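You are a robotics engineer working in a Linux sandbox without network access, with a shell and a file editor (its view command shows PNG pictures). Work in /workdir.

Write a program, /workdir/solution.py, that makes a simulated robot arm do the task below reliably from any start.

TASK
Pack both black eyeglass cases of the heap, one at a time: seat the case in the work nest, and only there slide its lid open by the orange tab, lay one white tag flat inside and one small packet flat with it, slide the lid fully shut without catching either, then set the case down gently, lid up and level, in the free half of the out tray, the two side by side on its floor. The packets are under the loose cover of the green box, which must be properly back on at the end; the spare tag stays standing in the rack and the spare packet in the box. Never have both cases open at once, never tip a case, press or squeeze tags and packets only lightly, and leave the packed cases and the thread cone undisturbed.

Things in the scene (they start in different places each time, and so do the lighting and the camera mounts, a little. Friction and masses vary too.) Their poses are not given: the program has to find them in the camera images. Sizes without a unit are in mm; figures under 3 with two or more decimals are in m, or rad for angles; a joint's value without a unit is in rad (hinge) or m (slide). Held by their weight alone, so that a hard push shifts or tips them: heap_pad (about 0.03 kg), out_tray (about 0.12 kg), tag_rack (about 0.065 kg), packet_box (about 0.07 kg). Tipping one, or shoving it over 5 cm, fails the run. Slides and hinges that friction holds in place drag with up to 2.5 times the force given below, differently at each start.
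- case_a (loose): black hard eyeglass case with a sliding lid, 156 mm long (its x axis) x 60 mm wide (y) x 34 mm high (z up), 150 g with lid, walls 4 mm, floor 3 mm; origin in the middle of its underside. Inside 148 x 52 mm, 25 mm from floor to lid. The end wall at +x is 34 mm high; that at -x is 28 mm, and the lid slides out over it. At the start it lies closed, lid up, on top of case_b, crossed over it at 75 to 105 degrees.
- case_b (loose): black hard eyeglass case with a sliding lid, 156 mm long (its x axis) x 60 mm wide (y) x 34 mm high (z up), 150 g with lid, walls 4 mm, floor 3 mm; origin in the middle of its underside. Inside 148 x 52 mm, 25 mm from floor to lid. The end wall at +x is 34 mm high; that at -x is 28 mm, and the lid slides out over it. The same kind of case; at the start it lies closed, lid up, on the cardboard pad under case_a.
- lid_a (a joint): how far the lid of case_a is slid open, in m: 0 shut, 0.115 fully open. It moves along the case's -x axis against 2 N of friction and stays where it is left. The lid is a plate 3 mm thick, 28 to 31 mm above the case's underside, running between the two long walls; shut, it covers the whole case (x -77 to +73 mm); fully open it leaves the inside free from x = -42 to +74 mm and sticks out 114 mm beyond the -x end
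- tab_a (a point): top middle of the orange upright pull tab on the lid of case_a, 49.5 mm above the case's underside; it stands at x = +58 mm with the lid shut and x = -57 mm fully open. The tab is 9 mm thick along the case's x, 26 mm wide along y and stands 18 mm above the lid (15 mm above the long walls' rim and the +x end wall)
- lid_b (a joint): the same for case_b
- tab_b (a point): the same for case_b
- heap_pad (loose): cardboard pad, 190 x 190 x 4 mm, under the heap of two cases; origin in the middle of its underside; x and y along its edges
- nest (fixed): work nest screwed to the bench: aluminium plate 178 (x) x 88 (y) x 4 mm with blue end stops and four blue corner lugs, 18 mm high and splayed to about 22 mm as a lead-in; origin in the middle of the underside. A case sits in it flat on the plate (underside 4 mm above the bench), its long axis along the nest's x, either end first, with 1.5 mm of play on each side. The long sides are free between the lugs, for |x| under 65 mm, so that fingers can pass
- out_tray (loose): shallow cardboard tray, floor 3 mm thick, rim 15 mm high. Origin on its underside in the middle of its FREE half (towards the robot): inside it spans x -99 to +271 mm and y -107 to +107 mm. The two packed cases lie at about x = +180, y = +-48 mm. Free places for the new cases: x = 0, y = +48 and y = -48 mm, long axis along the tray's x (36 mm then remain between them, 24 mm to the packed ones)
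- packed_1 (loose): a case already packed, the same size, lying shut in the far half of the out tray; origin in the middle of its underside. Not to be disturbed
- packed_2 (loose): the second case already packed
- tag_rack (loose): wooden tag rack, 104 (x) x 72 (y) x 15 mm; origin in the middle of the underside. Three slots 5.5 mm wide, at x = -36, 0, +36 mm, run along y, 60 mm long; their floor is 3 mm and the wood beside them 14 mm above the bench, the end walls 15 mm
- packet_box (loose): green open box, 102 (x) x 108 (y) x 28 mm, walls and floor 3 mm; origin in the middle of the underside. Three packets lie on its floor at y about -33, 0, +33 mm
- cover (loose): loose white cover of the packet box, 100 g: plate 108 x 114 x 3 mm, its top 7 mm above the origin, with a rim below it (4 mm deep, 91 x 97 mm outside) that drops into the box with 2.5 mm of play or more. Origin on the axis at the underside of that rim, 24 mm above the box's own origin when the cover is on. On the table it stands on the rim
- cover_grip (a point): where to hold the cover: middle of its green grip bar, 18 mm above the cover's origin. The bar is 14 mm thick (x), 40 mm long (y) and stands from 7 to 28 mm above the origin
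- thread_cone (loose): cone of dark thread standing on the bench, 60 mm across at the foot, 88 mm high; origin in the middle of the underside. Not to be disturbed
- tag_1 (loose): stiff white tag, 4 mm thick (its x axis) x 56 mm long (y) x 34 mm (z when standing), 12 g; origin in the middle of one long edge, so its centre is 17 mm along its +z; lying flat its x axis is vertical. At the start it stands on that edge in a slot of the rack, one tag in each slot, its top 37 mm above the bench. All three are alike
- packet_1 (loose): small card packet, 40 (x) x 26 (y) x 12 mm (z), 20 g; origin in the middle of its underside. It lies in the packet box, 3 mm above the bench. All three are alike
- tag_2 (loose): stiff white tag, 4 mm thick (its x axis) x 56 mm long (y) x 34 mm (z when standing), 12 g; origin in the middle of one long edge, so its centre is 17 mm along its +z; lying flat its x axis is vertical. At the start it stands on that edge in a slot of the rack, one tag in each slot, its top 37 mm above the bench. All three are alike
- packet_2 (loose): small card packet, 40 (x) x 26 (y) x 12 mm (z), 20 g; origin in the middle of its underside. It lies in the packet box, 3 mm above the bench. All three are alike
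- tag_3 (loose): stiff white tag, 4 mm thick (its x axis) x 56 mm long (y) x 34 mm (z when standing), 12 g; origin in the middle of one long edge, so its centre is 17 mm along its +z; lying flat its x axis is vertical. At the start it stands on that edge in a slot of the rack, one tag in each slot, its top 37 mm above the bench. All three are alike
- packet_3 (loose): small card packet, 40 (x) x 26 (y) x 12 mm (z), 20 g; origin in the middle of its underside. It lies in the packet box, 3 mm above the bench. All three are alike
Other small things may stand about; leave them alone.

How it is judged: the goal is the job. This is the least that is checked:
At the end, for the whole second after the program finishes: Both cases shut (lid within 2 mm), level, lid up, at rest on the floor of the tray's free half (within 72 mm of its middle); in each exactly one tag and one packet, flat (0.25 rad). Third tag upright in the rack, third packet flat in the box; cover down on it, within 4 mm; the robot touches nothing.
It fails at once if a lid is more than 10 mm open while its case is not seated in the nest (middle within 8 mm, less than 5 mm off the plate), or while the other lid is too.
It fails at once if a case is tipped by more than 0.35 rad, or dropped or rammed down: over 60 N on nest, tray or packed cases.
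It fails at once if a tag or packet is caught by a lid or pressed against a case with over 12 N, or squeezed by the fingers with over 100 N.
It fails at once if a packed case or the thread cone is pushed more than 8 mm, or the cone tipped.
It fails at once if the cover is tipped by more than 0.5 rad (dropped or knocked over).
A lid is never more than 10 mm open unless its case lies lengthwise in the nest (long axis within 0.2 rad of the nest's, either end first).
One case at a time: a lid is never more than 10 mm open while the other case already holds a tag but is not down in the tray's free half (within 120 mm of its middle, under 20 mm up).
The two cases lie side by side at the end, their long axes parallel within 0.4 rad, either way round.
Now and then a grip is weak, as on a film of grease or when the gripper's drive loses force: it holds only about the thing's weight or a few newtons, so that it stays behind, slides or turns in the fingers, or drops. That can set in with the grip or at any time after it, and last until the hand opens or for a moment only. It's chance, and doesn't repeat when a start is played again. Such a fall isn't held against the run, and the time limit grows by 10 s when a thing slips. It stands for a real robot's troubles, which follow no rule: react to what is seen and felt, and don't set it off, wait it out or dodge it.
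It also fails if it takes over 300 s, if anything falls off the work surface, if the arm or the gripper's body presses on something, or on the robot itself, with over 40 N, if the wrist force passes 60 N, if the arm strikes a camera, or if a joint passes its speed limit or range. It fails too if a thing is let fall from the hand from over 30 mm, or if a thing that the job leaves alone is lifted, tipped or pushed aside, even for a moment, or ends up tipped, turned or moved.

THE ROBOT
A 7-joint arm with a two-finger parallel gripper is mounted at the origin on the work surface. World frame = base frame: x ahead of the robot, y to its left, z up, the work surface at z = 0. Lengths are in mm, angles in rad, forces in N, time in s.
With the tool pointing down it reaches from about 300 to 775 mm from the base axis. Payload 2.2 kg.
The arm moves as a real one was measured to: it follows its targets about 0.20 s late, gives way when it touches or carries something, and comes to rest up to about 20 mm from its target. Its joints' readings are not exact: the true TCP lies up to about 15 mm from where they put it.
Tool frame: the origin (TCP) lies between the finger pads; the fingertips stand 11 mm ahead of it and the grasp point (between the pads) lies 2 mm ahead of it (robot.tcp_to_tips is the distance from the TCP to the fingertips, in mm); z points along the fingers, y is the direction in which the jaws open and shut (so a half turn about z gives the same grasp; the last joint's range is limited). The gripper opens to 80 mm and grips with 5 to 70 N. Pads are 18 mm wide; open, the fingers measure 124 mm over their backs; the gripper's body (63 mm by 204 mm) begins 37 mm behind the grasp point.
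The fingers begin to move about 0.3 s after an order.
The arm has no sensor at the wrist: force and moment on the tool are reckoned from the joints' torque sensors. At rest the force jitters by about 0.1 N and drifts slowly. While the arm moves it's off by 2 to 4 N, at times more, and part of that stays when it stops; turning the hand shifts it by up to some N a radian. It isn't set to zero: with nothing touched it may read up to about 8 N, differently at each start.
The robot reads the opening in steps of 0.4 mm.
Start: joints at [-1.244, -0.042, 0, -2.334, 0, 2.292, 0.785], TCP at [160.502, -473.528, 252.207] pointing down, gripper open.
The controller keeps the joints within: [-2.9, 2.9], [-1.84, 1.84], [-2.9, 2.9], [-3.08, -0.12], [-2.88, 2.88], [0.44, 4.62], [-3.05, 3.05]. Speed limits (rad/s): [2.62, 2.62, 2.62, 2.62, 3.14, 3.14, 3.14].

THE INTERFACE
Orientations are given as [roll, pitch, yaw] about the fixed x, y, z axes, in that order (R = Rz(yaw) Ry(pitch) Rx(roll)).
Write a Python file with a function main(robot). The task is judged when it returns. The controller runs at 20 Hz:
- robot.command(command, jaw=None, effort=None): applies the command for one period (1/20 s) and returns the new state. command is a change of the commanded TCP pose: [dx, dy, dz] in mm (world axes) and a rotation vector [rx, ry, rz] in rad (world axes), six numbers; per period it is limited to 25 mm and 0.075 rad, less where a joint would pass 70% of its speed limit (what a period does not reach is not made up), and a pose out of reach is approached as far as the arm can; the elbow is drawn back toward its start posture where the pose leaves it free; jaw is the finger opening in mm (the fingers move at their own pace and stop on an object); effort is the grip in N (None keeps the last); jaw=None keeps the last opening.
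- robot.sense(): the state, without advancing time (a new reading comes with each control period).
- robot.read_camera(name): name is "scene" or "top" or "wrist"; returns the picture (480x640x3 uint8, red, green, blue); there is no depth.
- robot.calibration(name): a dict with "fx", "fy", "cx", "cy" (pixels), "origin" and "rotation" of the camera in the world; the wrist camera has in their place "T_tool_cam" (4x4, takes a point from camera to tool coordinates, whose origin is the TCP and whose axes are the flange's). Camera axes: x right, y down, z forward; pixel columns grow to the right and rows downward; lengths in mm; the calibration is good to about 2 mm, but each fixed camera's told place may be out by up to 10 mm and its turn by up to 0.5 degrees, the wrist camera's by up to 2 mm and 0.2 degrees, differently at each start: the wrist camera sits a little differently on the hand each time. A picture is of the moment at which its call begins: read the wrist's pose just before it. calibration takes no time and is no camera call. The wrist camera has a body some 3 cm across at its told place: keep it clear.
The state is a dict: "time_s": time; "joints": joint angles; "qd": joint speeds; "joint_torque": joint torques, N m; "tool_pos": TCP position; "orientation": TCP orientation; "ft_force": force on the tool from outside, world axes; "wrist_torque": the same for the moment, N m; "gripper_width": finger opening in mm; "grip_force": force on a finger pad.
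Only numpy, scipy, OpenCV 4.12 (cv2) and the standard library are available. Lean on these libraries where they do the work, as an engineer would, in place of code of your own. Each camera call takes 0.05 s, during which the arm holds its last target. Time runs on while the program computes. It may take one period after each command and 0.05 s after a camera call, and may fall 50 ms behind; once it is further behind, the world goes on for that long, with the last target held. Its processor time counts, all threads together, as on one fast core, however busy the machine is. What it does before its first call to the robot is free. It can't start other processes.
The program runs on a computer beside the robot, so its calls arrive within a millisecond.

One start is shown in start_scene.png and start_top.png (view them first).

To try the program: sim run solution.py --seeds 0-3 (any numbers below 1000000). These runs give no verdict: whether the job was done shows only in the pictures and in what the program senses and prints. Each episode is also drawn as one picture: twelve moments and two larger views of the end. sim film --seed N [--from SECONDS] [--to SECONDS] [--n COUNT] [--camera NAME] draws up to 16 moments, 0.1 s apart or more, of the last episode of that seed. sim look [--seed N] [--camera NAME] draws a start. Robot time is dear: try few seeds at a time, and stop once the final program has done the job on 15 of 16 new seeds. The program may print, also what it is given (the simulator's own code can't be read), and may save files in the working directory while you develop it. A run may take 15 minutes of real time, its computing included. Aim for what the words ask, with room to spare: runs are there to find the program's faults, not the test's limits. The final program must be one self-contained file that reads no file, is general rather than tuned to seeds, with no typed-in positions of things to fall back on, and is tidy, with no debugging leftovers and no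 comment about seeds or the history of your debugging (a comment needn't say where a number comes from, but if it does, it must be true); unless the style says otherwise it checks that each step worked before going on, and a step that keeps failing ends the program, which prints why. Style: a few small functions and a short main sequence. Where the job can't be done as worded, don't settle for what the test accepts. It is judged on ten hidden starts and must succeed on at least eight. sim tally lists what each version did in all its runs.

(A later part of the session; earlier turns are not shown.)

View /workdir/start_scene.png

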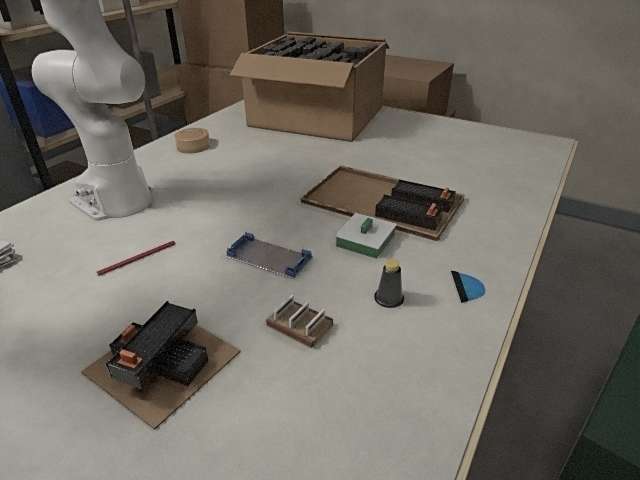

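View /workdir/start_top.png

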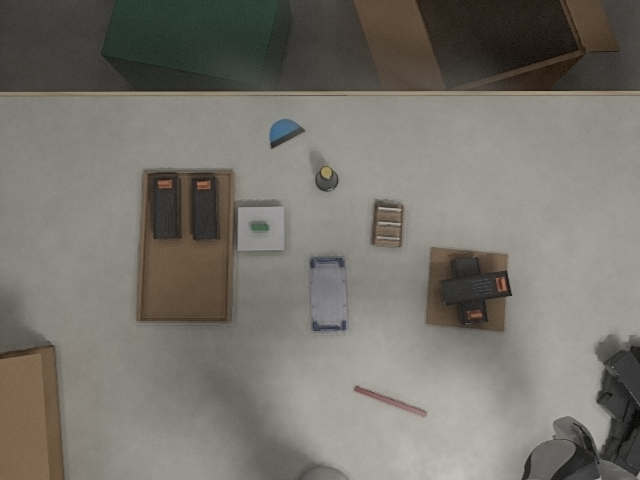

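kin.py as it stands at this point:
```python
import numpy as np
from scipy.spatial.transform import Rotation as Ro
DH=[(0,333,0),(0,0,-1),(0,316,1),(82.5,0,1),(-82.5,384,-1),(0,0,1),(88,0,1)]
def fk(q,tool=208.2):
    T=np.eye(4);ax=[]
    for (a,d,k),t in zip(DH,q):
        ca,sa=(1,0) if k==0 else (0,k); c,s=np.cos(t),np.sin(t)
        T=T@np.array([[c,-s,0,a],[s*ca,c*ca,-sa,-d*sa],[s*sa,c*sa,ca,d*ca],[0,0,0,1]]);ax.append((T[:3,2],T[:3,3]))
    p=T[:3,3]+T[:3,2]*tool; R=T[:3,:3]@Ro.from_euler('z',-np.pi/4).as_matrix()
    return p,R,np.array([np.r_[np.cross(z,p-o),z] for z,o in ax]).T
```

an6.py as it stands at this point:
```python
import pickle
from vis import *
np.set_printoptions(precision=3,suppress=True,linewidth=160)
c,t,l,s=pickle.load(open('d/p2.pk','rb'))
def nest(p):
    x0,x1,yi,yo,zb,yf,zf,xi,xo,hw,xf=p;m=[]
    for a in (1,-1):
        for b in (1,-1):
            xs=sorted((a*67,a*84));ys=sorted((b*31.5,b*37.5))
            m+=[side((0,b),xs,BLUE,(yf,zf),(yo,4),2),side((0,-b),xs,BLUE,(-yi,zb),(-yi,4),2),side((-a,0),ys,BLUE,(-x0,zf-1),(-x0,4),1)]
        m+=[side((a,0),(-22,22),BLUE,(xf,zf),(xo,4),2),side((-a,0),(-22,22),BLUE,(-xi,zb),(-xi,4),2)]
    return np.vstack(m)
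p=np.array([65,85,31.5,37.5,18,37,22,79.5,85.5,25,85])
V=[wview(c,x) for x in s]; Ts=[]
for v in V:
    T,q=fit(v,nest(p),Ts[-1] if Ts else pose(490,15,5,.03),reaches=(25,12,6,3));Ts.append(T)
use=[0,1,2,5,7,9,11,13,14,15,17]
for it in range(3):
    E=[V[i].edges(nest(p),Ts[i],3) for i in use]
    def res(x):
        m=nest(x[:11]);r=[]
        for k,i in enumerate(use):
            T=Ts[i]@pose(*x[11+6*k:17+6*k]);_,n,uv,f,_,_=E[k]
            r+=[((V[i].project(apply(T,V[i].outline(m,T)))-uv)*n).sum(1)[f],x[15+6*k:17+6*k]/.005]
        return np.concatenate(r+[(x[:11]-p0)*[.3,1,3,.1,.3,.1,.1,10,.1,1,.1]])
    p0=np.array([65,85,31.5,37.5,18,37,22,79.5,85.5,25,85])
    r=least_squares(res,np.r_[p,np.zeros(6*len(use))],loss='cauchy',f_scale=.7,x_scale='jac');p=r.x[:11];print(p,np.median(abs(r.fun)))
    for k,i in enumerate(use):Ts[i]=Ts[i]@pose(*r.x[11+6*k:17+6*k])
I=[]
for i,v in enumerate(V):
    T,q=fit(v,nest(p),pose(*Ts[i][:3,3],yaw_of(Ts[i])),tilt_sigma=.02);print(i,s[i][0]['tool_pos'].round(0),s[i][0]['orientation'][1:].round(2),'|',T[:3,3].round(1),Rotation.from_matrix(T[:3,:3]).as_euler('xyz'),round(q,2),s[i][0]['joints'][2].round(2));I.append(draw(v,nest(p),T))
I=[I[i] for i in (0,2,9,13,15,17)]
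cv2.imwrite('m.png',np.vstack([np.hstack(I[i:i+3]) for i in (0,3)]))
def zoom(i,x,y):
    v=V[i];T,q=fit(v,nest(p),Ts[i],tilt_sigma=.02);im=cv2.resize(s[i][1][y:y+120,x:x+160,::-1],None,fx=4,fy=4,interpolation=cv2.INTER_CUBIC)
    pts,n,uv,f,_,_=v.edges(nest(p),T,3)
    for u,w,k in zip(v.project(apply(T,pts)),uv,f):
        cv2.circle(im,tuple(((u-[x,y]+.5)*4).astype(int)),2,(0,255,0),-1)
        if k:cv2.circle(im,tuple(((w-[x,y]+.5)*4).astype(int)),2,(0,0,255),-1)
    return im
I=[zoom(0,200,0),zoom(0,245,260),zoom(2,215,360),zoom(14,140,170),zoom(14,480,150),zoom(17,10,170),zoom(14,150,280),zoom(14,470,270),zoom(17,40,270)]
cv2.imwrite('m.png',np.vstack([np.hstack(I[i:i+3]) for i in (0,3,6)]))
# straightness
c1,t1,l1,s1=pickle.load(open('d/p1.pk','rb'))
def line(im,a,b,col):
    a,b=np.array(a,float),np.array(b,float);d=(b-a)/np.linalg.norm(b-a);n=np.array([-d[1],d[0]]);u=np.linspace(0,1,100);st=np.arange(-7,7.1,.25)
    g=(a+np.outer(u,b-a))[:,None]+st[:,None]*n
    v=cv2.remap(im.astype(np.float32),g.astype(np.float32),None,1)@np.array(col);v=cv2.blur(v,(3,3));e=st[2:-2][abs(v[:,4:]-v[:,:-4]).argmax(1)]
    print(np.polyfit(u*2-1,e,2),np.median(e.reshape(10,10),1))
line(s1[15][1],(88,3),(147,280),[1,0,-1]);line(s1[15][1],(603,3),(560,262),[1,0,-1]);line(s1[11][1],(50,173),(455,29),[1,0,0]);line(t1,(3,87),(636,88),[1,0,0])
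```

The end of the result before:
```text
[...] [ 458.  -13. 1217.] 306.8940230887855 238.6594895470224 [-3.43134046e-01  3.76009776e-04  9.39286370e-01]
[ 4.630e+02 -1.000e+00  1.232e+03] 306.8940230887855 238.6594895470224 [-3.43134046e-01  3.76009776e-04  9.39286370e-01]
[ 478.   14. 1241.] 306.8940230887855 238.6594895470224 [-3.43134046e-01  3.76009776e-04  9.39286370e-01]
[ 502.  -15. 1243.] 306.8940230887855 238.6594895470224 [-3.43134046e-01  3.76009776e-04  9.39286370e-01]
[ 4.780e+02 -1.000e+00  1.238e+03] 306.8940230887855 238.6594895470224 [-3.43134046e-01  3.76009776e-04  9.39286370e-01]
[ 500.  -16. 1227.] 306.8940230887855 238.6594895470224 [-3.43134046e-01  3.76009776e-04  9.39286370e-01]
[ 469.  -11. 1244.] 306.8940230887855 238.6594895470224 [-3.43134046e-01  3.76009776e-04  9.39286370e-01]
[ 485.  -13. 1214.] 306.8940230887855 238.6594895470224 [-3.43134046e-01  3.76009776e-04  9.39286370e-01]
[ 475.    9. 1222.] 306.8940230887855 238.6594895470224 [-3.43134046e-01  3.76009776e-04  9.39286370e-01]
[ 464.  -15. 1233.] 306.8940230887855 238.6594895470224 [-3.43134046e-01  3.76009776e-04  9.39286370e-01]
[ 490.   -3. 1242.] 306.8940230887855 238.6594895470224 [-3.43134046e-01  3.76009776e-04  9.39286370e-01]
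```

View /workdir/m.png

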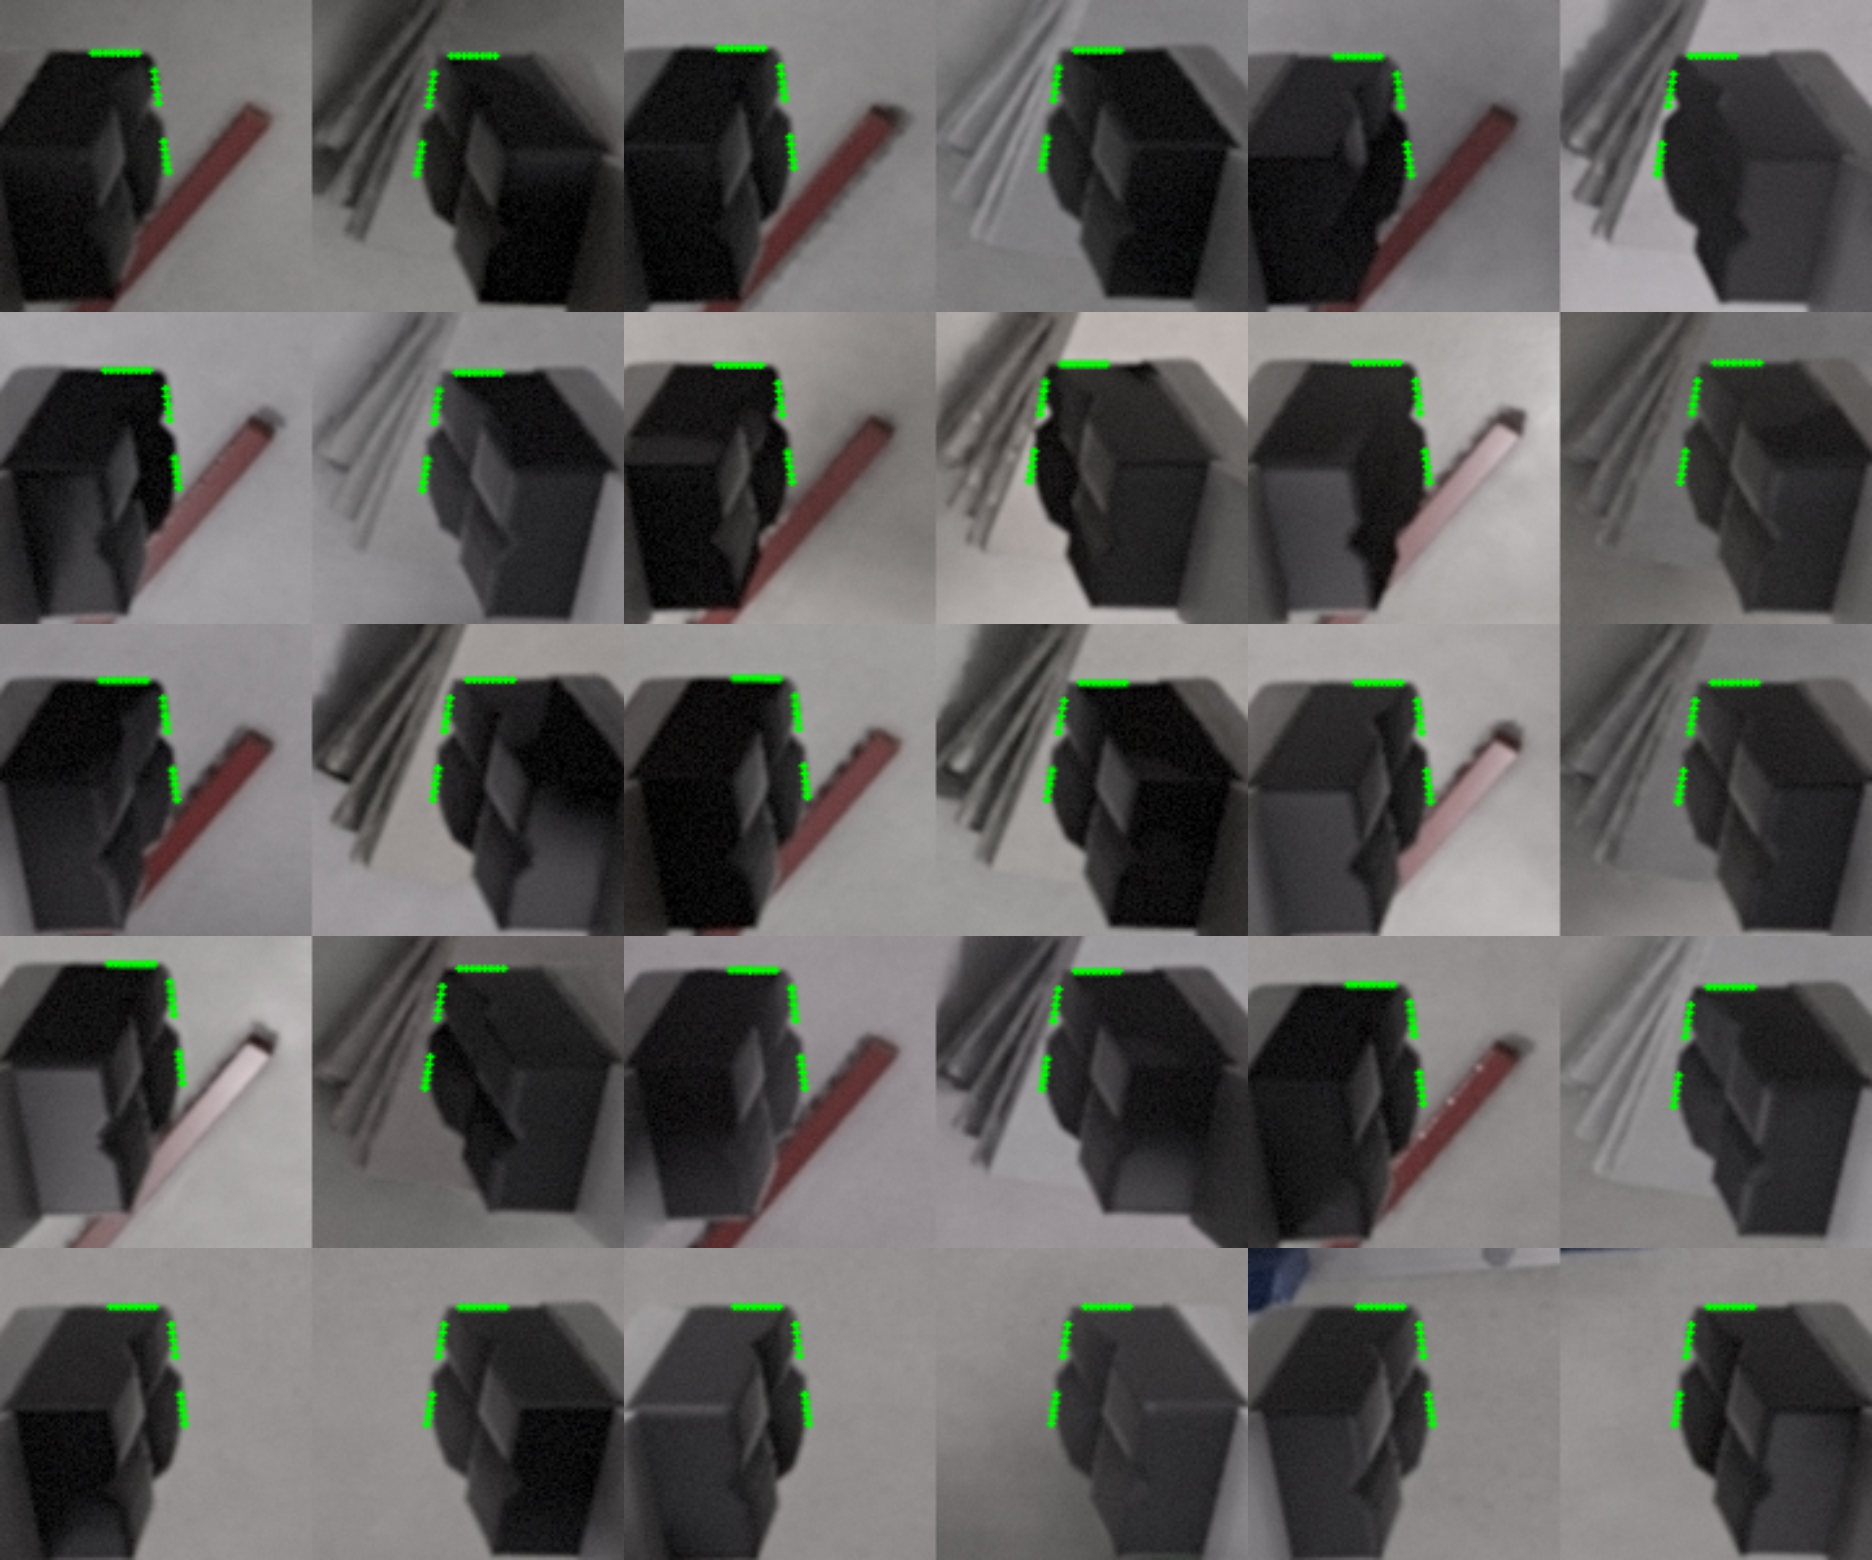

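```bash
cd /workdir; cat > an8.py <<'E'
exec(open('an6.py').read().split('use=')[0].replace("p=np.array([65,85,31.5,37.5,18,37,22,79.5,85.5,25,85])","p=np.array([65.2,85,31.5,37.9,17.3,37.4,20,79.5,86,25,85])"))
from kin import fk
use=[0,1,2,3,4,5,6,8,9,10,11,12,13,14,15,16,17,18]
for i in use: Ts[i]=fit(V[i],nest(p),pose(*Ts[0][:3,3],yaw_of(Ts[0])),tilt_sigma=.02,reaches=(12,8,5,3))[0]
E=[V[i].edges(nest(p),Ts[i],3) for i in use]
def tips(w,hx,z):
    m=[]
    for b in (1,-1):
        m+=[side((1,0),sorted((b*(w/2),b*(w/2+7.5))),DARK,(hx,z),step=.6),side((0,-b),(1,7),DARK,(-w/2,z),step=1),side((0,-b),(-7,-1),DARK,(-w/2,z),step=1)]
    return np.vstack(m)
vf=View(s[0][1],c['wrist'],pose(roll=np.pi)@c['wrist']['T_tool_cam']);EF=vf.edges(tips(80,8.75,-11),pose(-4,-2.4,1.7),3)
import copy
def run(sig):
  def res(x,show=False):
    dq,dc,dk,N,pp,fg=x[:7],x[7:13],x[13:16],x[16:20],p+x[20:31],x[31:33];m=nest(pp);r=[]
    K=V[0].K.copy();K[0,0]*=1+dk[0];K[1,1]*=1+dk[0];K[:2,2]+=dk[1:]
    C=c['wrist']['T_tool_cam'].copy();C[:3,:3]=pose(0,0,0,*dc[3:])[:3,:3]@C[:3,:3];C[:3,3]+=dc[:3];TN=pose(*N)
    for k,i in enumerate(use):
        a,R,_=fk(s[i][0]['joints']+dq);T=np.eye(4);T[:3,:3]=R;T[:3,3]=a
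        v=copy.copy(V[i]);v.T=T@C;v.P=K@inv(v.T)[:3];_,n,uv,f,_,_=E[k]
        r+=[((v.project(apply(TN,v.outline(m,TN)))-uv)*n).sum(1)[f]]
    if show: print('per view',np.array([np.median(abs(a)) for a in r]).round(2))
    v=copy.copy(vf);v.T=pose(roll=np.pi)@C;v.P=K@inv(v.T)[:3];_,n,uv,f,_,_=EF
    rf=((v.project(tips(80,8.75+fg[0],-11+fg[1])[:,:3])-uv)*n).sum(1)[f]
    touch=fk(s[20][0]['joints']+dq)[0][2]-15-N[2]
    if show: print('touch',touch,'finger',np.median(abs(rf)))
    return np.concatenate(r+[rf,x/sig])
  x=np.zeros(33);x[16:20]=494,14,0,.067
  r=least_squares(lambda x:res(x),x,x_scale='jac',max_nfev=15);r=least_squares(res,r.x,loss='soft_l1',f_scale=.5,x_scale='jac',max_nfev=25);x=r.x;res(x,1)
  print('dq',x[:7],'\ncam',x[7:13],'K',x[13:16],'N',x[16:20],'\nnest',p+x[20:31],'fing',x[31:],r.cost)
run(np.r_[[.001]+[.01]*6,[3]*3,[.01]*3,.01,3,3,1e5,1e5,5,1e3,[.5,1,.1,1,3,2,2,.05,1,1,2],5,5])
run(np.r_[[.001]+[.01]*6,[3]*3,[.01]*3,1e-5,.001,.001,1e5,1e5,5,1e3,[.5,1,.1,1,3,2,2,.05,1,1,2],5,5])
E
python3 an8.py
```

```text
per view [0.37 0.48 0.96 1.21 0.46 0.55 0.58 0.4  0.4  0.48 0.81 0.39 0.69 0.56 1.05 0.31 0.67 1.75]
touch -3.215006172940708 finger 0.19496489623899005
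dq [ 0.     0.001 -0.001 -0.011  0.017 -0.008 -0.005] 
cam [ 1.184 -2.987 -2.434 -0.002 -0.    -0.001] K [ 0.001 -1.774  1.114] N [485.345  14.903   4.603   0.057] 
nest [66.205 85.    32.599 38.61  21.167 38.011 20.491 80.448 85.484 25.    85.17 ] fing [-2.41   4.114] 775.9772991448652
per view [0.39 0.48 0.83 1.33 0.46 0.53 0.54 0.39 0.41 0.5  0.79 0.43 0.67 0.59 1.21 0.3  0.82 1.45]
touch -2.807202493638835 finger 0.09116563252918371
dq [ 0.     0.001 -0.001 -0.011  0.017 -0.007 -0.004] 
cam [ 1.243 -2.811 -1.887 -0.003  0.002 -0.003] K [ 0. -0.  0.] N [485.396  15.15    4.139   0.057] 
nest [66.281 85.    32.676 38.587 21.501 38.034 20.577 80.566 85.461 25.    85.199] fing [-2.35   3.733] 783.6975749677788
```

```bash
cd /workdir; cat > a_base.py <<'E'
"""Pack two eyeglass cases, each with one tag and one packet.

The top camera gives the rough layout.  Every grasp and every placement is measured with the
wrist camera, by fitting the thing's known edges to the picture, and is checked afterwards.
Poses are 4x4 matrices in mm, in the frame in which the arm reads its own position.
"""
import cv2
import numpy as np
from numpy.linalg import inv, norm
from scipy.optimize import least_squares

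cv2.setNumThreads(1)
PI = np.pi


class Failure(Exception):
    """A step keeps failing: the program ends."""


class Retry(Exception):
    """One attempt at a step went wrong."""


# ---------------------------------------------------------------- poses

def turn(vector):
    return cv2.Rodrigues(np.array(vector, float))[0]


def pose(x=0.0, y=0.0, z=0.0, yaw=0.0, pitch=0.0, roll=0.0):
    T = np.eye(4)
    T[:3, :3] = turn([0, 0, yaw]) @ turn([0, pitch, 0]) @ turn([roll, 0, 0])
    T[:3, 3] = x, y, z
    return T


def shifted(T, step):
    """T moved by a translation and a rotation vector, both in world axes."""
    out = T.copy()
    out[:3, 3] += step[:3]
    out[:3, :3] = turn(step[3:]) @ T[:3, :3]
    return out


def difference(A, B):
    """The step that shifts B to A."""
    return np.r_[A[:3, 3] - B[:3, 3], cv2.Rodrigues(A[:3, :3] @ B[:3, :3].T)[0].ravel()]


def apply(T, points):
    return np.asarray(points) @ T[:3, :3].T + T[:3, 3]


def raised(T, dz):
    return pose(z=dz) @ T


def yaw_of(T):
    return np.arctan2(T[1, 0], T[0, 0])


def tilt_of(T):
    return np.arccos(min(1.0, T[2, 2]))


def level(T):
    return pose(*T[:3, 3], yaw_of(T))


def wrap(angle):
    return (angle + PI) % (2 * PI) - PI


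def facing(T, yaw):
    """T or its half turn, whichever points nearer to yaw."""
    return T if abs(wrap(yaw_of(T) - yaw)) <= PI / 2 else T @ pose(yaw=PI)


def handy(T):
    """The hand pose T or its half turn, whichever keeps the last joint nearer to mid-range."""
    return facing(T, np.arctan2(T[1, 3], T[0, 3]) + PI / 4)


# ---------------------------------------------------------------- the arm

# A hand pose has its origin at the TCP, z up along the fingers, y along the jaws, x to the camera.
FLIP = pose(roll=PI)
TIPS = 11.0
LINKS = [(0, 333, 0), (0, 0, -1), (0, 316, 1), (82.5, 0, 1), (-82.5, 384, -1), (0, 0, 1), (88, 0, 1)]
JOINT_FRICTION = np.array([0.7, 0.75, 0.7, 0.65, 0.75, 0.7, 0.35])
JOINT_SPRING, TOOL_SPRING = np.diag([40, 30, 50, 25, 35, 25, 10]), np.diag([250] * 3 + [15] * 3)
JOINT_DAMPER, TOOL_DAMPER = np.diag([4, 6, 5, 5, 3, 2, 1]), np.diag([20] * 3 + [2] * 3)
SI = np.array([1e-3] * 3 + [1.0] * 3)
RATE = 20


def jacobian(joints, tcp):
    T, axes, origins = np.eye(4), [], []
    for (a, d, twist), q in zip(LINKS, joints):
        T = T @ pose(a, roll=twist * PI / 2) @ pose(z=d, yaw=q)
        axes.append(T[:3, 2])
        origins.append(T[:3, 3])
    return np.c_[np.cross(axes, tcp - np.array(origins)) / 1000, axes].T


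class Arm:
    """Follows a goal pose closely by making up for the soft arm's joint friction and sag."""

    def __init__(self, robot):
        self.robot, self.jaw, self.effort = robot, 80.0, 20.0
        self.read(robot.sense())
        self.sent, self.goals, self.trim = self.pose, [self.pose] * 4, np.zeros(6)
        self.held = None

    def read(self, state):
        self.state, self.width, self.force = state, state["gripper_width"], np.array(state["ft_force"])
        self.pose = pose(*state["tool_pos"], *state["orientation"][::-1]) @ FLIP

    @property
    def goal(self):
        return self.goals[-1]

    def step(self, goal, soft=False):
        """One control period towards goal; soft leaves out the integral action, for contact."""
        self.read(self.robot.sense())
        self.goals = self.goals[1:] + [goal]
        J, qd = jacobian(self.state["joints"], self.pose[:3, 3]), np.array(self.state["qd"])
        speed = difference(goal, self.goals[-2]) * SI * RATE
        self.error = difference(self.goals[0], self.pose)
        error = self.error * SI
        if not soft:
            self.trim += 0.12 * np.clip(error, -0.004, 0.004)
        wanted = speed + (error + 0.06 * (speed - J @ qd)) / 0.15
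        v = qd + J.T @ np.linalg.solve(J @ J.T + 1e-4 * np.eye(6), wanted - J @ qd)
        torque = (0.85 * JOINT_FRICTION * np.tanh((v + 0.15 * qd) / 0.009)
                  + (JOINT_DAMPER + J.T @ TOOL_DAMPER @ J) @ v)
        lead = J @ np.linalg.solve(JOINT_SPRING + J.T @ TOOL_SPRING @ J, torque) + self.trim
        command = difference(shifted(self.goals[-2], lead / SI), self.sent)
        command /= max(1.0, norm(command[:3]) / 22, norm(command[3:]) / 0.07)
        self.sent = shifted(self.sent, command)
        self.read(self.robot.command(command, jaw=self.jaw, effort=self.effort))
        if self.held is not None and abs(self.width - self.held) > 3:
            self.held = None
            raise Retry("it slipped from the fingers")

    def move(self, target, speed=300.0, until=None, soft=False):
        """A smooth straight move; returns True if until() stopped it."""
        start = self.goal
        path = difference(target, start)
        length, angle = norm(path[:3]), norm(path[3:])
        count = int(RATE * max(1.5 * length / speed, (length / 150) ** 0.5, 1.5 * angle / 1.1, (angle * 1.5) ** 0.5)) + 2
        for u in np.linspace(0, 1, count + 1)[1:]:
            self.step(shifted(start, path * u * u * (3 - 2 * u)), soft)
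            if until and until():
                return True
        return False

    def wait(self, periods, soft=False):
        for _ in range(periods):
            self.step(self.goal, soft)

    def settle(self, tolerance=0.7):
        self.wait(4)
        for _ in range(24):
            if norm(self.error[:3]) < tolerance and norm(self.error[3:]) < tolerance / 100:
                return
            self.wait(1)

    def relax(self):
        """Take the present pose as the goal, so that the arm stops pushing."""
        self.goals = [self.pose] * 4

    def press(self, target, limit, speed=12.0):
        """Creep to target; stop and return True when something resists with limit newtons."""
        start = self.goal
        path = difference(target, start)
        way, forces = path[:3] / norm(path[:3]), []
        for _ in range(3):
            self.wait(1)
            forces.append(self.force)
        free, count = np.mean(forces, 0), int(norm(path[:3]) / speed * RATE) + 1
        for i in range(1, count + 5):
            self.step(shifted(start, path * min(1, i / count)), soft=True)
            forces.append(self.force)
            if (free - np.mean(forces[-2:], 0)) @ way > limit or self.error[:3] @ way > 0.6 * limit:
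                self.relax()
                return True
        return False

    def fingers(self, jaw, effort=None):
        """Order an opening and wait until the fingers have stopped."""
        self.held, self.jaw, self.effort = None, jaw, effort or self.effort
        self.wait(8, soft=True)
        for _ in range(30):
            before = self.width
            self.wait(2, soft=True)
            if abs(self.width - before) < 0.5:
                return

    def grip(self, width, effort):
        self.fingers(max(0.0, width - 15), effort)
        if abs(self.width - width) > 2.5:
            raise Retry(f"the fingers closed to {self.width:.1f} mm instead of {width:.0f} mm")
        self.held = self.width


# ---------------------------------------------------------------- vision

# Each colour is the mix of red, green and blue in which a thing is brighter than its surroundings.
DARK, ORANGE, BLUE, GREEN, WOOD, WHITE = range(6)
COLOURS = np.array([[-1, 0, 0], [0.8, 0, -0.8], [-1.5, 0, 1.5], [-1.2, 2, -0.8], [2, 0, -2], [0, 0, 1]], np.float32)


def side(normal, span, colour, top, foot=None, step=4.0):
    """Samples along one straight side of a model.

    top and foot are (distance along the normal, height) of the two edges that can form its outline.
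    A row holds the point on either edge, the outward normal and the colour.
    """
    n = np.array([*normal, 0.0])
    count = max(2, int((abs(span[1] - span[0]) - 3) / step) + 1)
    along = np.outer(np.linspace(min(span) + 1.5, max(span) - 1.5, count), np.abs(n[[1, 0, 2]]))
    edges = [along + n * d + [0, 0, z] for d, z in (top, foot or top)]
    return np.c_[edges[0], edges[1], np.tile(n, (count, 1)), np.full(count, colour)]


def block(x, y, lx, ly, top, foot, colour, step=4.0):
    xs, ys = (x - lx / 2, x + lx / 2), (y - ly / 2, y + ly / 2)
    return np.vstack([side(n, span, colour, (d, top), (d, foot), step) for n, span, d in (
        ((1, 0), ys, xs[1]), ((-1, 0), ys, -xs[0]), ((0, 1), xs, ys[1]), ((0, -1), xs, -ys[0]))])


class View:
    """One picture with the pose of its camera."""

    def __init__(self, image, calibration, T):
        self.image, self.T = image.astype(np.float32), T
        c = calibration
        self.P = np.array([[c["fx"], 0, c["cx"]], [0, c["fy"], c["cy"]], [0, 0, 1]]) @ inv(T)[:3]

    def project(self, points):
        h = points @ self.P[:, :3].T + self.P[:, 3]
        return h[..., :2] / h[..., 2:]

    def plan(self, T, cells, size):
        """The picture as if taken squarely on T's xy plane: columns along x, NaN where unseen."""
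        corner = -size * (np.array(cells) - 1) / 2
        H = self.P @ T @ np.array([[size, 0, corner[0]], [0, size, corner[1]], [0, 0, 0], [0, 0, 1]])
        spread = max(0.5, 0.4 * size * norm(self.P[0, :3]) / 1.25 / abs(self.T[2, 3] - T[2, 3]))
        return cv2.warpPerspective(cv2.GaussianBlur(self.image, (0, 0), spread), H, tuple(cells),
                                   flags=cv2.INTER_LINEAR | cv2.WARP_INVERSE_MAP, borderValue=(np.nan,) * 3)

    def outline(self, model, T):
        """The model's points that form its outline from here, in the model's frame."""
        eye = apply(inv(T), self.T[:3, 3])
        out = [((model[:, k:k + 3] - eye) * model[:, 6:9]).sum(1) / (eye[2] - model[:, k + 2]) for k in (0, 3)]
        return np.where((out[0] >= out[1])[:, None], model[:, :3], model[:, 3:6])

    def search(self, model, centre, radius, yaws, size=2.0, allowed=None):
        """Coarse search for a level model around centre: returns (pose, score from 0 to 1)."""
        model = model[::1 + len(model) // 90]
        z = centre[2] + np.median(model[:, 2])
        reach, margin = int(radius / size), int(1.3 * norm(model[:, :2], axis=1).max() / size) + 6
        plan = self.plan(pose(*centre[:2], z), [2 * (reach + margin) + 1] * 2, size)
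        light = 2 * (cv2.blur(np.nan_to_num(plan.mean(2)), (5, 5)) + 20)
        slopes = {c: [np.nan_to_num(cv2.Sobel(plan @ COLOURS[c], -1, *d)) / light for d in ((1, 0), (0, 1))]
                  for c in set(model[:, 9].astype(int))}
        kinds, kind_of = np.unique(model[:, 6:], axis=0, return_inverse=True)
        grid = np.arange(-reach, reach + 1) * size
        places = np.dstack(np.meshgrid(centre[0] + grid, centre[1] + grid))
        eye, n, best = self.T[:3, 3], len(grid), (None, -1.0)
        for yaw in yaws:
            T = pose(*centre, yaw)
            rays = apply(T, self.outline(model, T)) - eye
            cells = np.rint((eye + rays * (z - eye[2]) / rays[:, 2:] - centre)[:, :2] / size).astype(int)
            maps = []
            for kind in kinds:
                (nx, ny, _), (gx, gy) = T[:3, :3] @ kind[:3], slopes[int(kind[3])]
                maps.append(np.clip(cv2.addWeighted(gx, nx * 2, gy, ny * 2, 0), -0.5, 1))
            score = np.zeros((n, n), np.float32)
            for (i, j), k in zip(np.clip(cells + margin, 0, 2 * margin), kind_of.ravel()):
                score += maps[k][j:j + n, i:i + n]
            if allowed:
                score *= allowed(places, yaw)
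            j, i = np.unravel_index(score.argmax(), score.shape)
            if score[j, i] / len(model) > best[1]:
                best = pose(*places[j, i], centre[2], yaw), score[j, i] / len(model)
        return best

    def edges(self, model, T, reach):
        """For each sample of the model, the best edge within reach pixels across its outline."""
        points = self.outline(model, T)
        uv = self.project(apply(T, points))
        along = self.project(apply(T, points + np.cross([0, 0, 1], model[:, 6:9]))) - uv
        across = np.c_[-along[:, 1], along[:, 0]] / norm(along, axis=1)[:, None]
        steps = np.arange(-reach - 2, reach + 2.1, 0.5)
        lines = (uv[:, None] + steps[:, None] * across[:, None]).astype(np.float32)
        rgb = cv2.remap(self.image, lines, None, cv2.INTER_LINEAR, borderValue=(np.nan,) * 3)
        value = (rgb * COLOURS[model[:, 9].astype(int)][:, None]).sum(2) / (rgb.mean((1, 2))[:, None] + 20)
        seen = np.isfinite(value).all(1)
        value = cv2.blur(np.nan_to_num(value), (3, 1))
        drop, steps = value[:, :-6] - value[:, 6:], steps[4:-4]
        before, middle, after = drop[:, :-2], drop[:, 1:-1], drop[:, 2:]
        peaks = middle * ((middle >= before) & (middle >= after)) * (1 - 0.5 * (steps / (reach + 1)) ** 2)
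        best = np.arange(len(peaks)), peaks.argmax(1)
        a, b, c = before[best], middle[best], after[best]
        offset = steps[best[1]] + 0.25 * (a - c) / np.minimum(a - 2 * b + c, -1e-9)
        found = seen & (peaks[best] > 0.06)
        return points[found], across[found], (uv + offset[:, None] * across)[found], seen.sum()

    def fit(self, model, guess, dz=20.0, tilt=0.01, dyaw=1.0, reaches=(10, 5, 3)):
        """Refine a pose on the picture's edges: returns (pose, share of the visible outline that fits).

        dz, tilt and dyaw say how far the height, the tilt and the yaw are expected to be from the guess.
        """
        x, prior = np.zeros(6), np.array([0, 0, 1 / dz, 1 / tilt, 1 / tilt, 1 / dyaw])
        for reach in reaches:
            points, across, uv, seen = self.edges(model, shifted(guess, x), reach)
            if len(points) < 10:
                return guess, 0.0

            def misfit(x):
                return np.r_[((self.project(apply(shifted(guess, x), points)) - uv) * across).sum(1), x * prior]

            def loss(z):
                rho = np.array([np.log1p(z), 1 / (1 + z), -1 / (1 + z) ** 2])
                rho[0, -6:], rho[1, -6:], rho[2, -6:] = z[-6:], 1, 0
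                return rho * [[1], [1], [0]]

            x = least_squares(misfit, x, loss=loss, f_scale=reach / 4, x_scale="jac", max_nfev=6, ftol=1e-3).x
        return shifted(guess, x), (abs(misfit(x)[:-6]) < 1.5).sum() / max(seen, len(model) / 3)

E
cat > b_models.py <<'E'

# ---------------------------------------------------------------- the things' outlines

SIGNS = (1, -1)
CASE_WALLS = np.vstack([side((0, s), (-78, 78), DARK, (30, 34), (30, 0)) for s in SIGNS]
                       + [side((1, 0), (-30, 30), DARK, (78, 34), (78, 0), 3)])
TAB = np.vstack([side((1, 0), (-13, 13), ORANGE, (4.5, 49), (8, 31.5), 2), side((-1, 0), (-13, 13), ORANGE, (4.5, 49), (12, 31.5), 2)]
                + [side((0, s), (-5.5, 5.5), ORANGE, (13, 49), (18, 31.5), 1) for s in SIGNS])
TAB_SHUT, LID_TRAVEL = 58.0, 115.0


def case_model(opening=0.0):
    tab = TAB + np.r_[TAB_SHUT - opening, 0, 0, TAB_SHUT - opening, np.zeros(6)]
    tail = side((-1, 0), (-26, 26), DARK, (77 + opening, 31), None if opening else (78, 0), 3)
    return np.vstack([CASE_WALLS, tail, tab])


CASE = case_model()
NEST = np.vstack(
    [part for a in SIGNS for b in SIGNS for part in (
        side((0, b), (a * 66, a * 87), BLUE, (37.4, 20), (37.9, 4), 2),
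        side((0, -b), (a * 66, a * 87), BLUE, (-31.5, 17.3), (-31.5, 4), 2),
        side((-a, 0), (b * 31.5, b * 37.5), BLUE, (-65.2, 19), (-65.2, 4), 1))]
    + [part for a in SIGNS for part in (
        side((a, 0), (-23, 23), BLUE, (85, 20), (86, 4), 2),
        side((-a, 0), (-23, 23), BLUE, (-79.5, 17.3), (-79.5, 4), 2))])
PAD = block(0, 0, 190, 190, 4, 0, WOOD)
TRAY_RIM = block(86, 0, 378, 222, 15, 0, WOOD)
TRAY = np.vstack([TRAY_RIM] + [block(180, s * 48, 156, 60, 37, 3, DARK, 12) for s in SIGNS])
RACK = block(0, 0, 104, 72, 15, 0, WOOD, 3)
BAR = block(0, 0, 14, 40, 28, 7, GREEN, 1.5)
BOX = block(0, 0, 102, 108, 28, 0, GREEN)
FINGERTIPS = np.vstack([part for s in SIGNS for part in (
    side((1, 0), (s * 40, s * 47.5), DARK, (8.75, -11), step=0.6),
    side((0, -s), (1, 8), DARK, (-40, -11), step=1), side((0, -s), (-8, -1), DARK, (-40, -11), step=1))])
E
cat > t_top.py <<'E'
exec(open('a_base.py').read()+open('b_models.py').read())
import glob,pickle,time
def draw(view,model,T,im=None,col=(0,255,0)):
    im=view.image.astype(np.uint8)[...,::-1].copy() if im is None else im
    for u in view.project(apply(T,view.outline(model,T))):
        if abs(u).max()<2000: cv2.circle(im,(int(u[0]*8),int(u[1]*8)),6,col,-1,16,3)
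    return im
if __name__=='__main__':
  I=[]
  for f in sorted(glob.glob('d/s_*.pk')):
    c,t,_=pickle.load(open(f,'rb'));k=c['top'];v=View(t,k,pose(*k['origin'],*k['rotation'][::-1]));im=None;t0=time.time();o=''
    for n,m,z,span,st in (('nest',NEST,0,PI,.06),('pad',PAD,0,PI/2,.06),('tray',TRAY,0,2*PI,.04),('rack',RACK,0,PI,.1),('bar',BAR,24,PI,.15)):
        T,s=v.search(m,np.array([500,0,z]),480,np.arange(-span/2,span/2,st),4.)
        T,q=v.fit(m,T,dz=.1,tilt=1e-4,reaches=(3,2));im=draw(v,m,T,im);o+=f'{n} {T[0,3]:.0f},{T[1,3]:.0f},{yaw_of(T):.2f} {s:.2f} {q:.2f} | '
    print(o,round(time.time()-t0,2));I.append(im[100:380,80:560])
  cv2.imwrite('m.png',np.vstack([np.hstack(I[i:i+4]) for i in range(0,12,4)]))
E
OMP_NUM_THREADS=1 python3 t_top.py
```

View /workdir/m.png

```text
nest 660,-347,0.31 0.27 0.27 | pad 712,-372,-0.07 0.55 0.00 | tray 887,-396,3.13 0.40 0.09 | rack 672,-324,0.03 0.80 0.00 | bar 256,-92,-0.37 0.79 0.00 |  0.6
nest 512,314,-0.24 0.30 0.29 | pad 712,-360,-0.01 0.43 0.00 | tray 712,-340,-0.02 0.34 0.00 | rack 664,-416,0.03 0.76 0.00 | bar 212,-212,-0.37 0.66 0.00 |  0.61
nest 664,411,-0.27 0.27 0.27 | pad 724,364,0.05 0.50 0.00 | tray 903,413,-3.07 0.31 0.10 | rack 680,416,0.03 0.81 0.00 | bar 220,-208,-0.37 0.84 0.00 |  0.62
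nest 662,278,0.29 0.30 0.26 | pad 688,332,-0.07 0.50 0.00 | tray 863,172,1.54 0.32 0.08 | rack 648,392,-0.17 0.78 0.00 | bar 424,-368,-0.07 0.87 0.00 |  0.62
nest 489,-363,-0.03 0.35 0.17 | pad 692,380,-0.01 0.41 0.00 | tray 871,403,3.13 0.36 0.07 | rack 652,336,-0.07 0.81 0.00 | bar 420,-336,-0.07 0.83 0.00 |  0.61
nest 658,-396,0.14 0.27 0.20 | pad 699,-367,0.03 0.45 0.49 | tray 882,-378,-3.12 0.41 0.08 | rack 668,-392,0.03 0.80 0.00 | bar 216,-208,-0.37 0.84 0.00 |  0.59
nest 526,-340,1.25 0.26 0.20 | pad 700,376,-0.01 0.41 0.00 | tray 870,362,-3.09 0.37 0.09 | rack 660,336,0.03 0.78 0.00 | bar 212,-216,-0.37 0.82 0.00 |  0.58
nest 637,-416,0.00 0.29 0.17 | pad 675,-351,-0.05 0.42 0.44 | tray 871,-399,-3.11 0.36 0.06 | rack 656,-324,0.03 0.79 0.00 | bar 724,-412,0.08 0.90 0.00 |  0.62
nest 663,-419,-0.06 0.27 0.22 | pad 680,-356,-0.07 0.44 0.00 | tray 868,-448,1.58 0.33 0.00 | rack 640,-308,0.03 0.79 0.00 | bar 708,-404,0.08 0.89 0.00 |  0.56
nest 676,-439,0.17 0.27 0.24 | pad 700,-372,0.05 0.44 0.00 | tray 875,-386,-3.09 0.36 0.09 | rack 656,-316,0.03 0.80 0.00 | bar 736,-400,-0.07 0.85 0.00 |  0.56
nest 698,-423,-0.14 0.27 0.23 | pad 712,-380,-0.07 0.52 0.00 | tray 889,-289,-3.10 0.37 0.05 | rack 668,-408,-0.07 0.80 0.00 | bar 260,-92,-0.37 0.75 0.00 |  0.6
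nest 662,427,-0.05 0.31 0.26 | pad 708,352,-0.07 0.52 0.00 | tray 882,359,3.12 0.38 0.14 | rack 672,408,0.03 0.80 0.00 | bar 436,-348,-0.07 0.91 0.00 |  0.6
```

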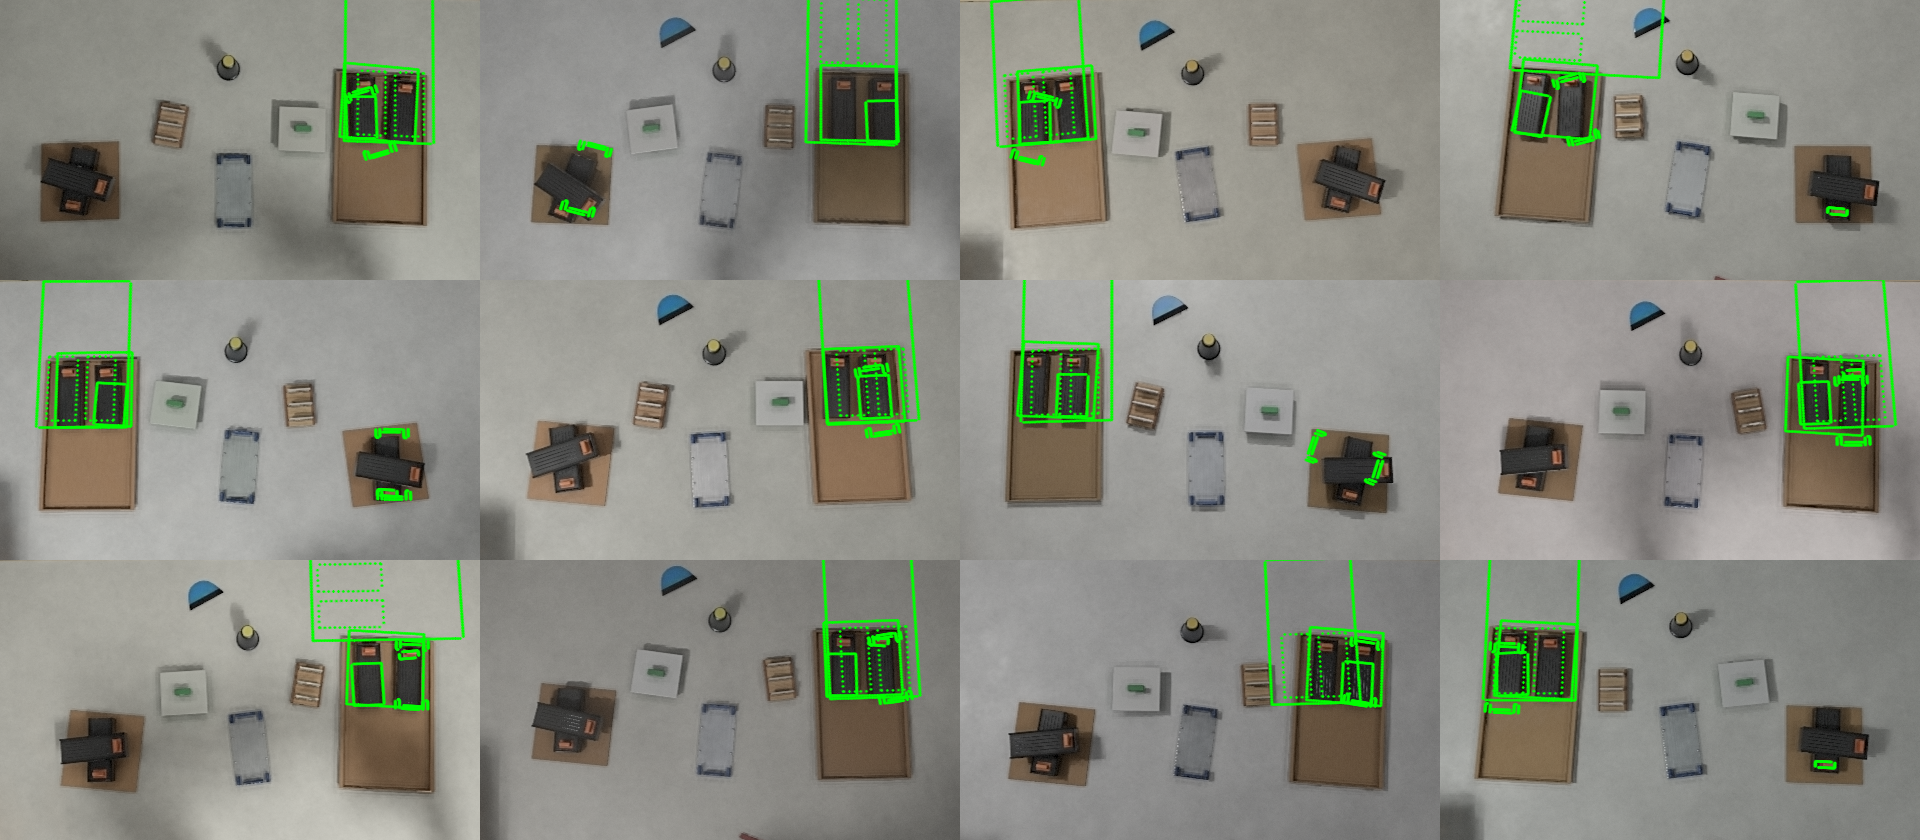

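```bash
cd /workdir; python3 - <<'E'
s=open('a_base.py').read()
s=s.replace("nx * 2, gy, ny * 2","-2 * nx, gy, -2 * ny")
s=s.replace("""[0, 0, 1]], np.float32)
""","""[0, 0, 1]], np.float32)


def shade(rgb, colour):
    \"\"\"How much of a colour there is in each pixel.\"\"\"
    return np.maximum((rgb * COLOURS[colour]).sum(-1) + np.float32(255) * (colour == DARK), 0)
""")
s=s.replace("cv2.Sobel(plan @ COLOURS[c], -1","cv2.Sobel(shade(plan, c), -1")
s=s.replace("(rgb * COLOURS[model[:, 9].astype(int)][:, None]).sum(2) /","shade(rgb, model[:, 9:].astype(int)) /")
open('a_base.py','w').write(s)
E
OMP_NUM_THREADS=1 python3 t_top.py
```

View /workdir/m.png

```text
nest 482,-8,0.04 0.35 0.88 | pad 498,371,0.05 0.92 0.98 | tray 512,-367,-0.02 0.68 0.68 | rack 641,153,-0.15 0.91 1.00 | bar 637,-172,-0.01 0.93 1.00 |  0.63
nest 487,-16,-0.11 0.25 0.59 | pad 497,351,-0.02 0.91 1.00 | tray 514,-366,-0.01 0.64 0.60 | rack 649,-160,-0.02 0.87 1.00 | bar 636,154,0.14 0.86 1.00 |  0.61
nest 512,12,0.12 0.52 0.91 | pad 516,-343,0.05 0.94 0.96 | tray 525,356,0.06 0.67 0.70 | rack 658,-159,-0.01 0.85 1.00 | bar 641,155,-0.11 0.97 1.00 |  0.67
nest 495,-7,-0.14 0.55 0.68 | pad 489,-371,0.02 0.90 0.95 | tray 489,344,-0.05 0.60 0.69 | rack 647,146,0.06 0.89 1.00 | bar 654,-170,-0.05 0.95 1.00 |  0.63
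nest 491,16,-0.10 0.52 0.69 | pad 487,-347,0.09 0.92 0.97 | tray 494,385,-0.01 0.83 0.70 | rack 640,-137,0.05 0.95 1.00 | bar 645,168,-0.16 0.92 0.89 |  0.61
nest 492,18,0.05 0.44 0.78 | pad 513,357,-0.10 0.86 0.91 | tray 515,-351,0.03 0.75 0.64 | rack 652,162,-0.16 0.90 1.00 | bar 652,-154,-0.02 0.94 1.00 |  0.68
nest 491,-4,0.04 0.42 0.67 | pad 495,-352,-0.05 0.95 1.00 | tray 503,367,0.05 0.69 0.68 | rack 640,153,-0.19 0.93 1.00 | bar 633,-152,-0.03 0.96 1.00 |  0.61
nest 485,3,-0.05 0.49 0.74 | pad 510,361,-0.09 0.82 0.91 | tray 495,-358,-0.05 0.76 0.71 | rack 634,-159,0.17 0.86 1.00 | bar 628,156,-0.01 0.91 1.00 |  0.65
nest 483,-8,0.12 0.44 0.86 | pad 477,360,-0.09 0.88 0.93 | tray 481,-346,-0.05 0.78 0.70 | rack 641,-157,-0.17 0.93 1.00 | bar 620,153,0.04 0.92 1.00 |  0.58
nest 484,-4,-0.06 0.39 0.79 | pad 515,353,-0.08 0.75 0.91 | tray 499,-367,0.03 0.68 0.76 | rack 642,-160,0.14 0.91 1.00 | bar 645,146,-0.11 0.81 1.00 |  0.66
nest 513,2,-0.12 0.42 0.58 | pad 503,358,-0.08 0.91 0.93 | tray 513,-358,-0.07 0.78 0.66 | rack 660,-150,0.07 0.95 1.00 | bar 641,150,-0.01 0.91 1.00 |  0.68
nest 501,-6,0.10 0.53 0.70 | pad 484,-362,-0.05 0.92 1.00 | tray 512,368,-0.06 0.77 0.72 | rack 628,160,-0.00 0.93 1.00 | bar 637,-162,0.09 0.96 1.00 |  0.64
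```

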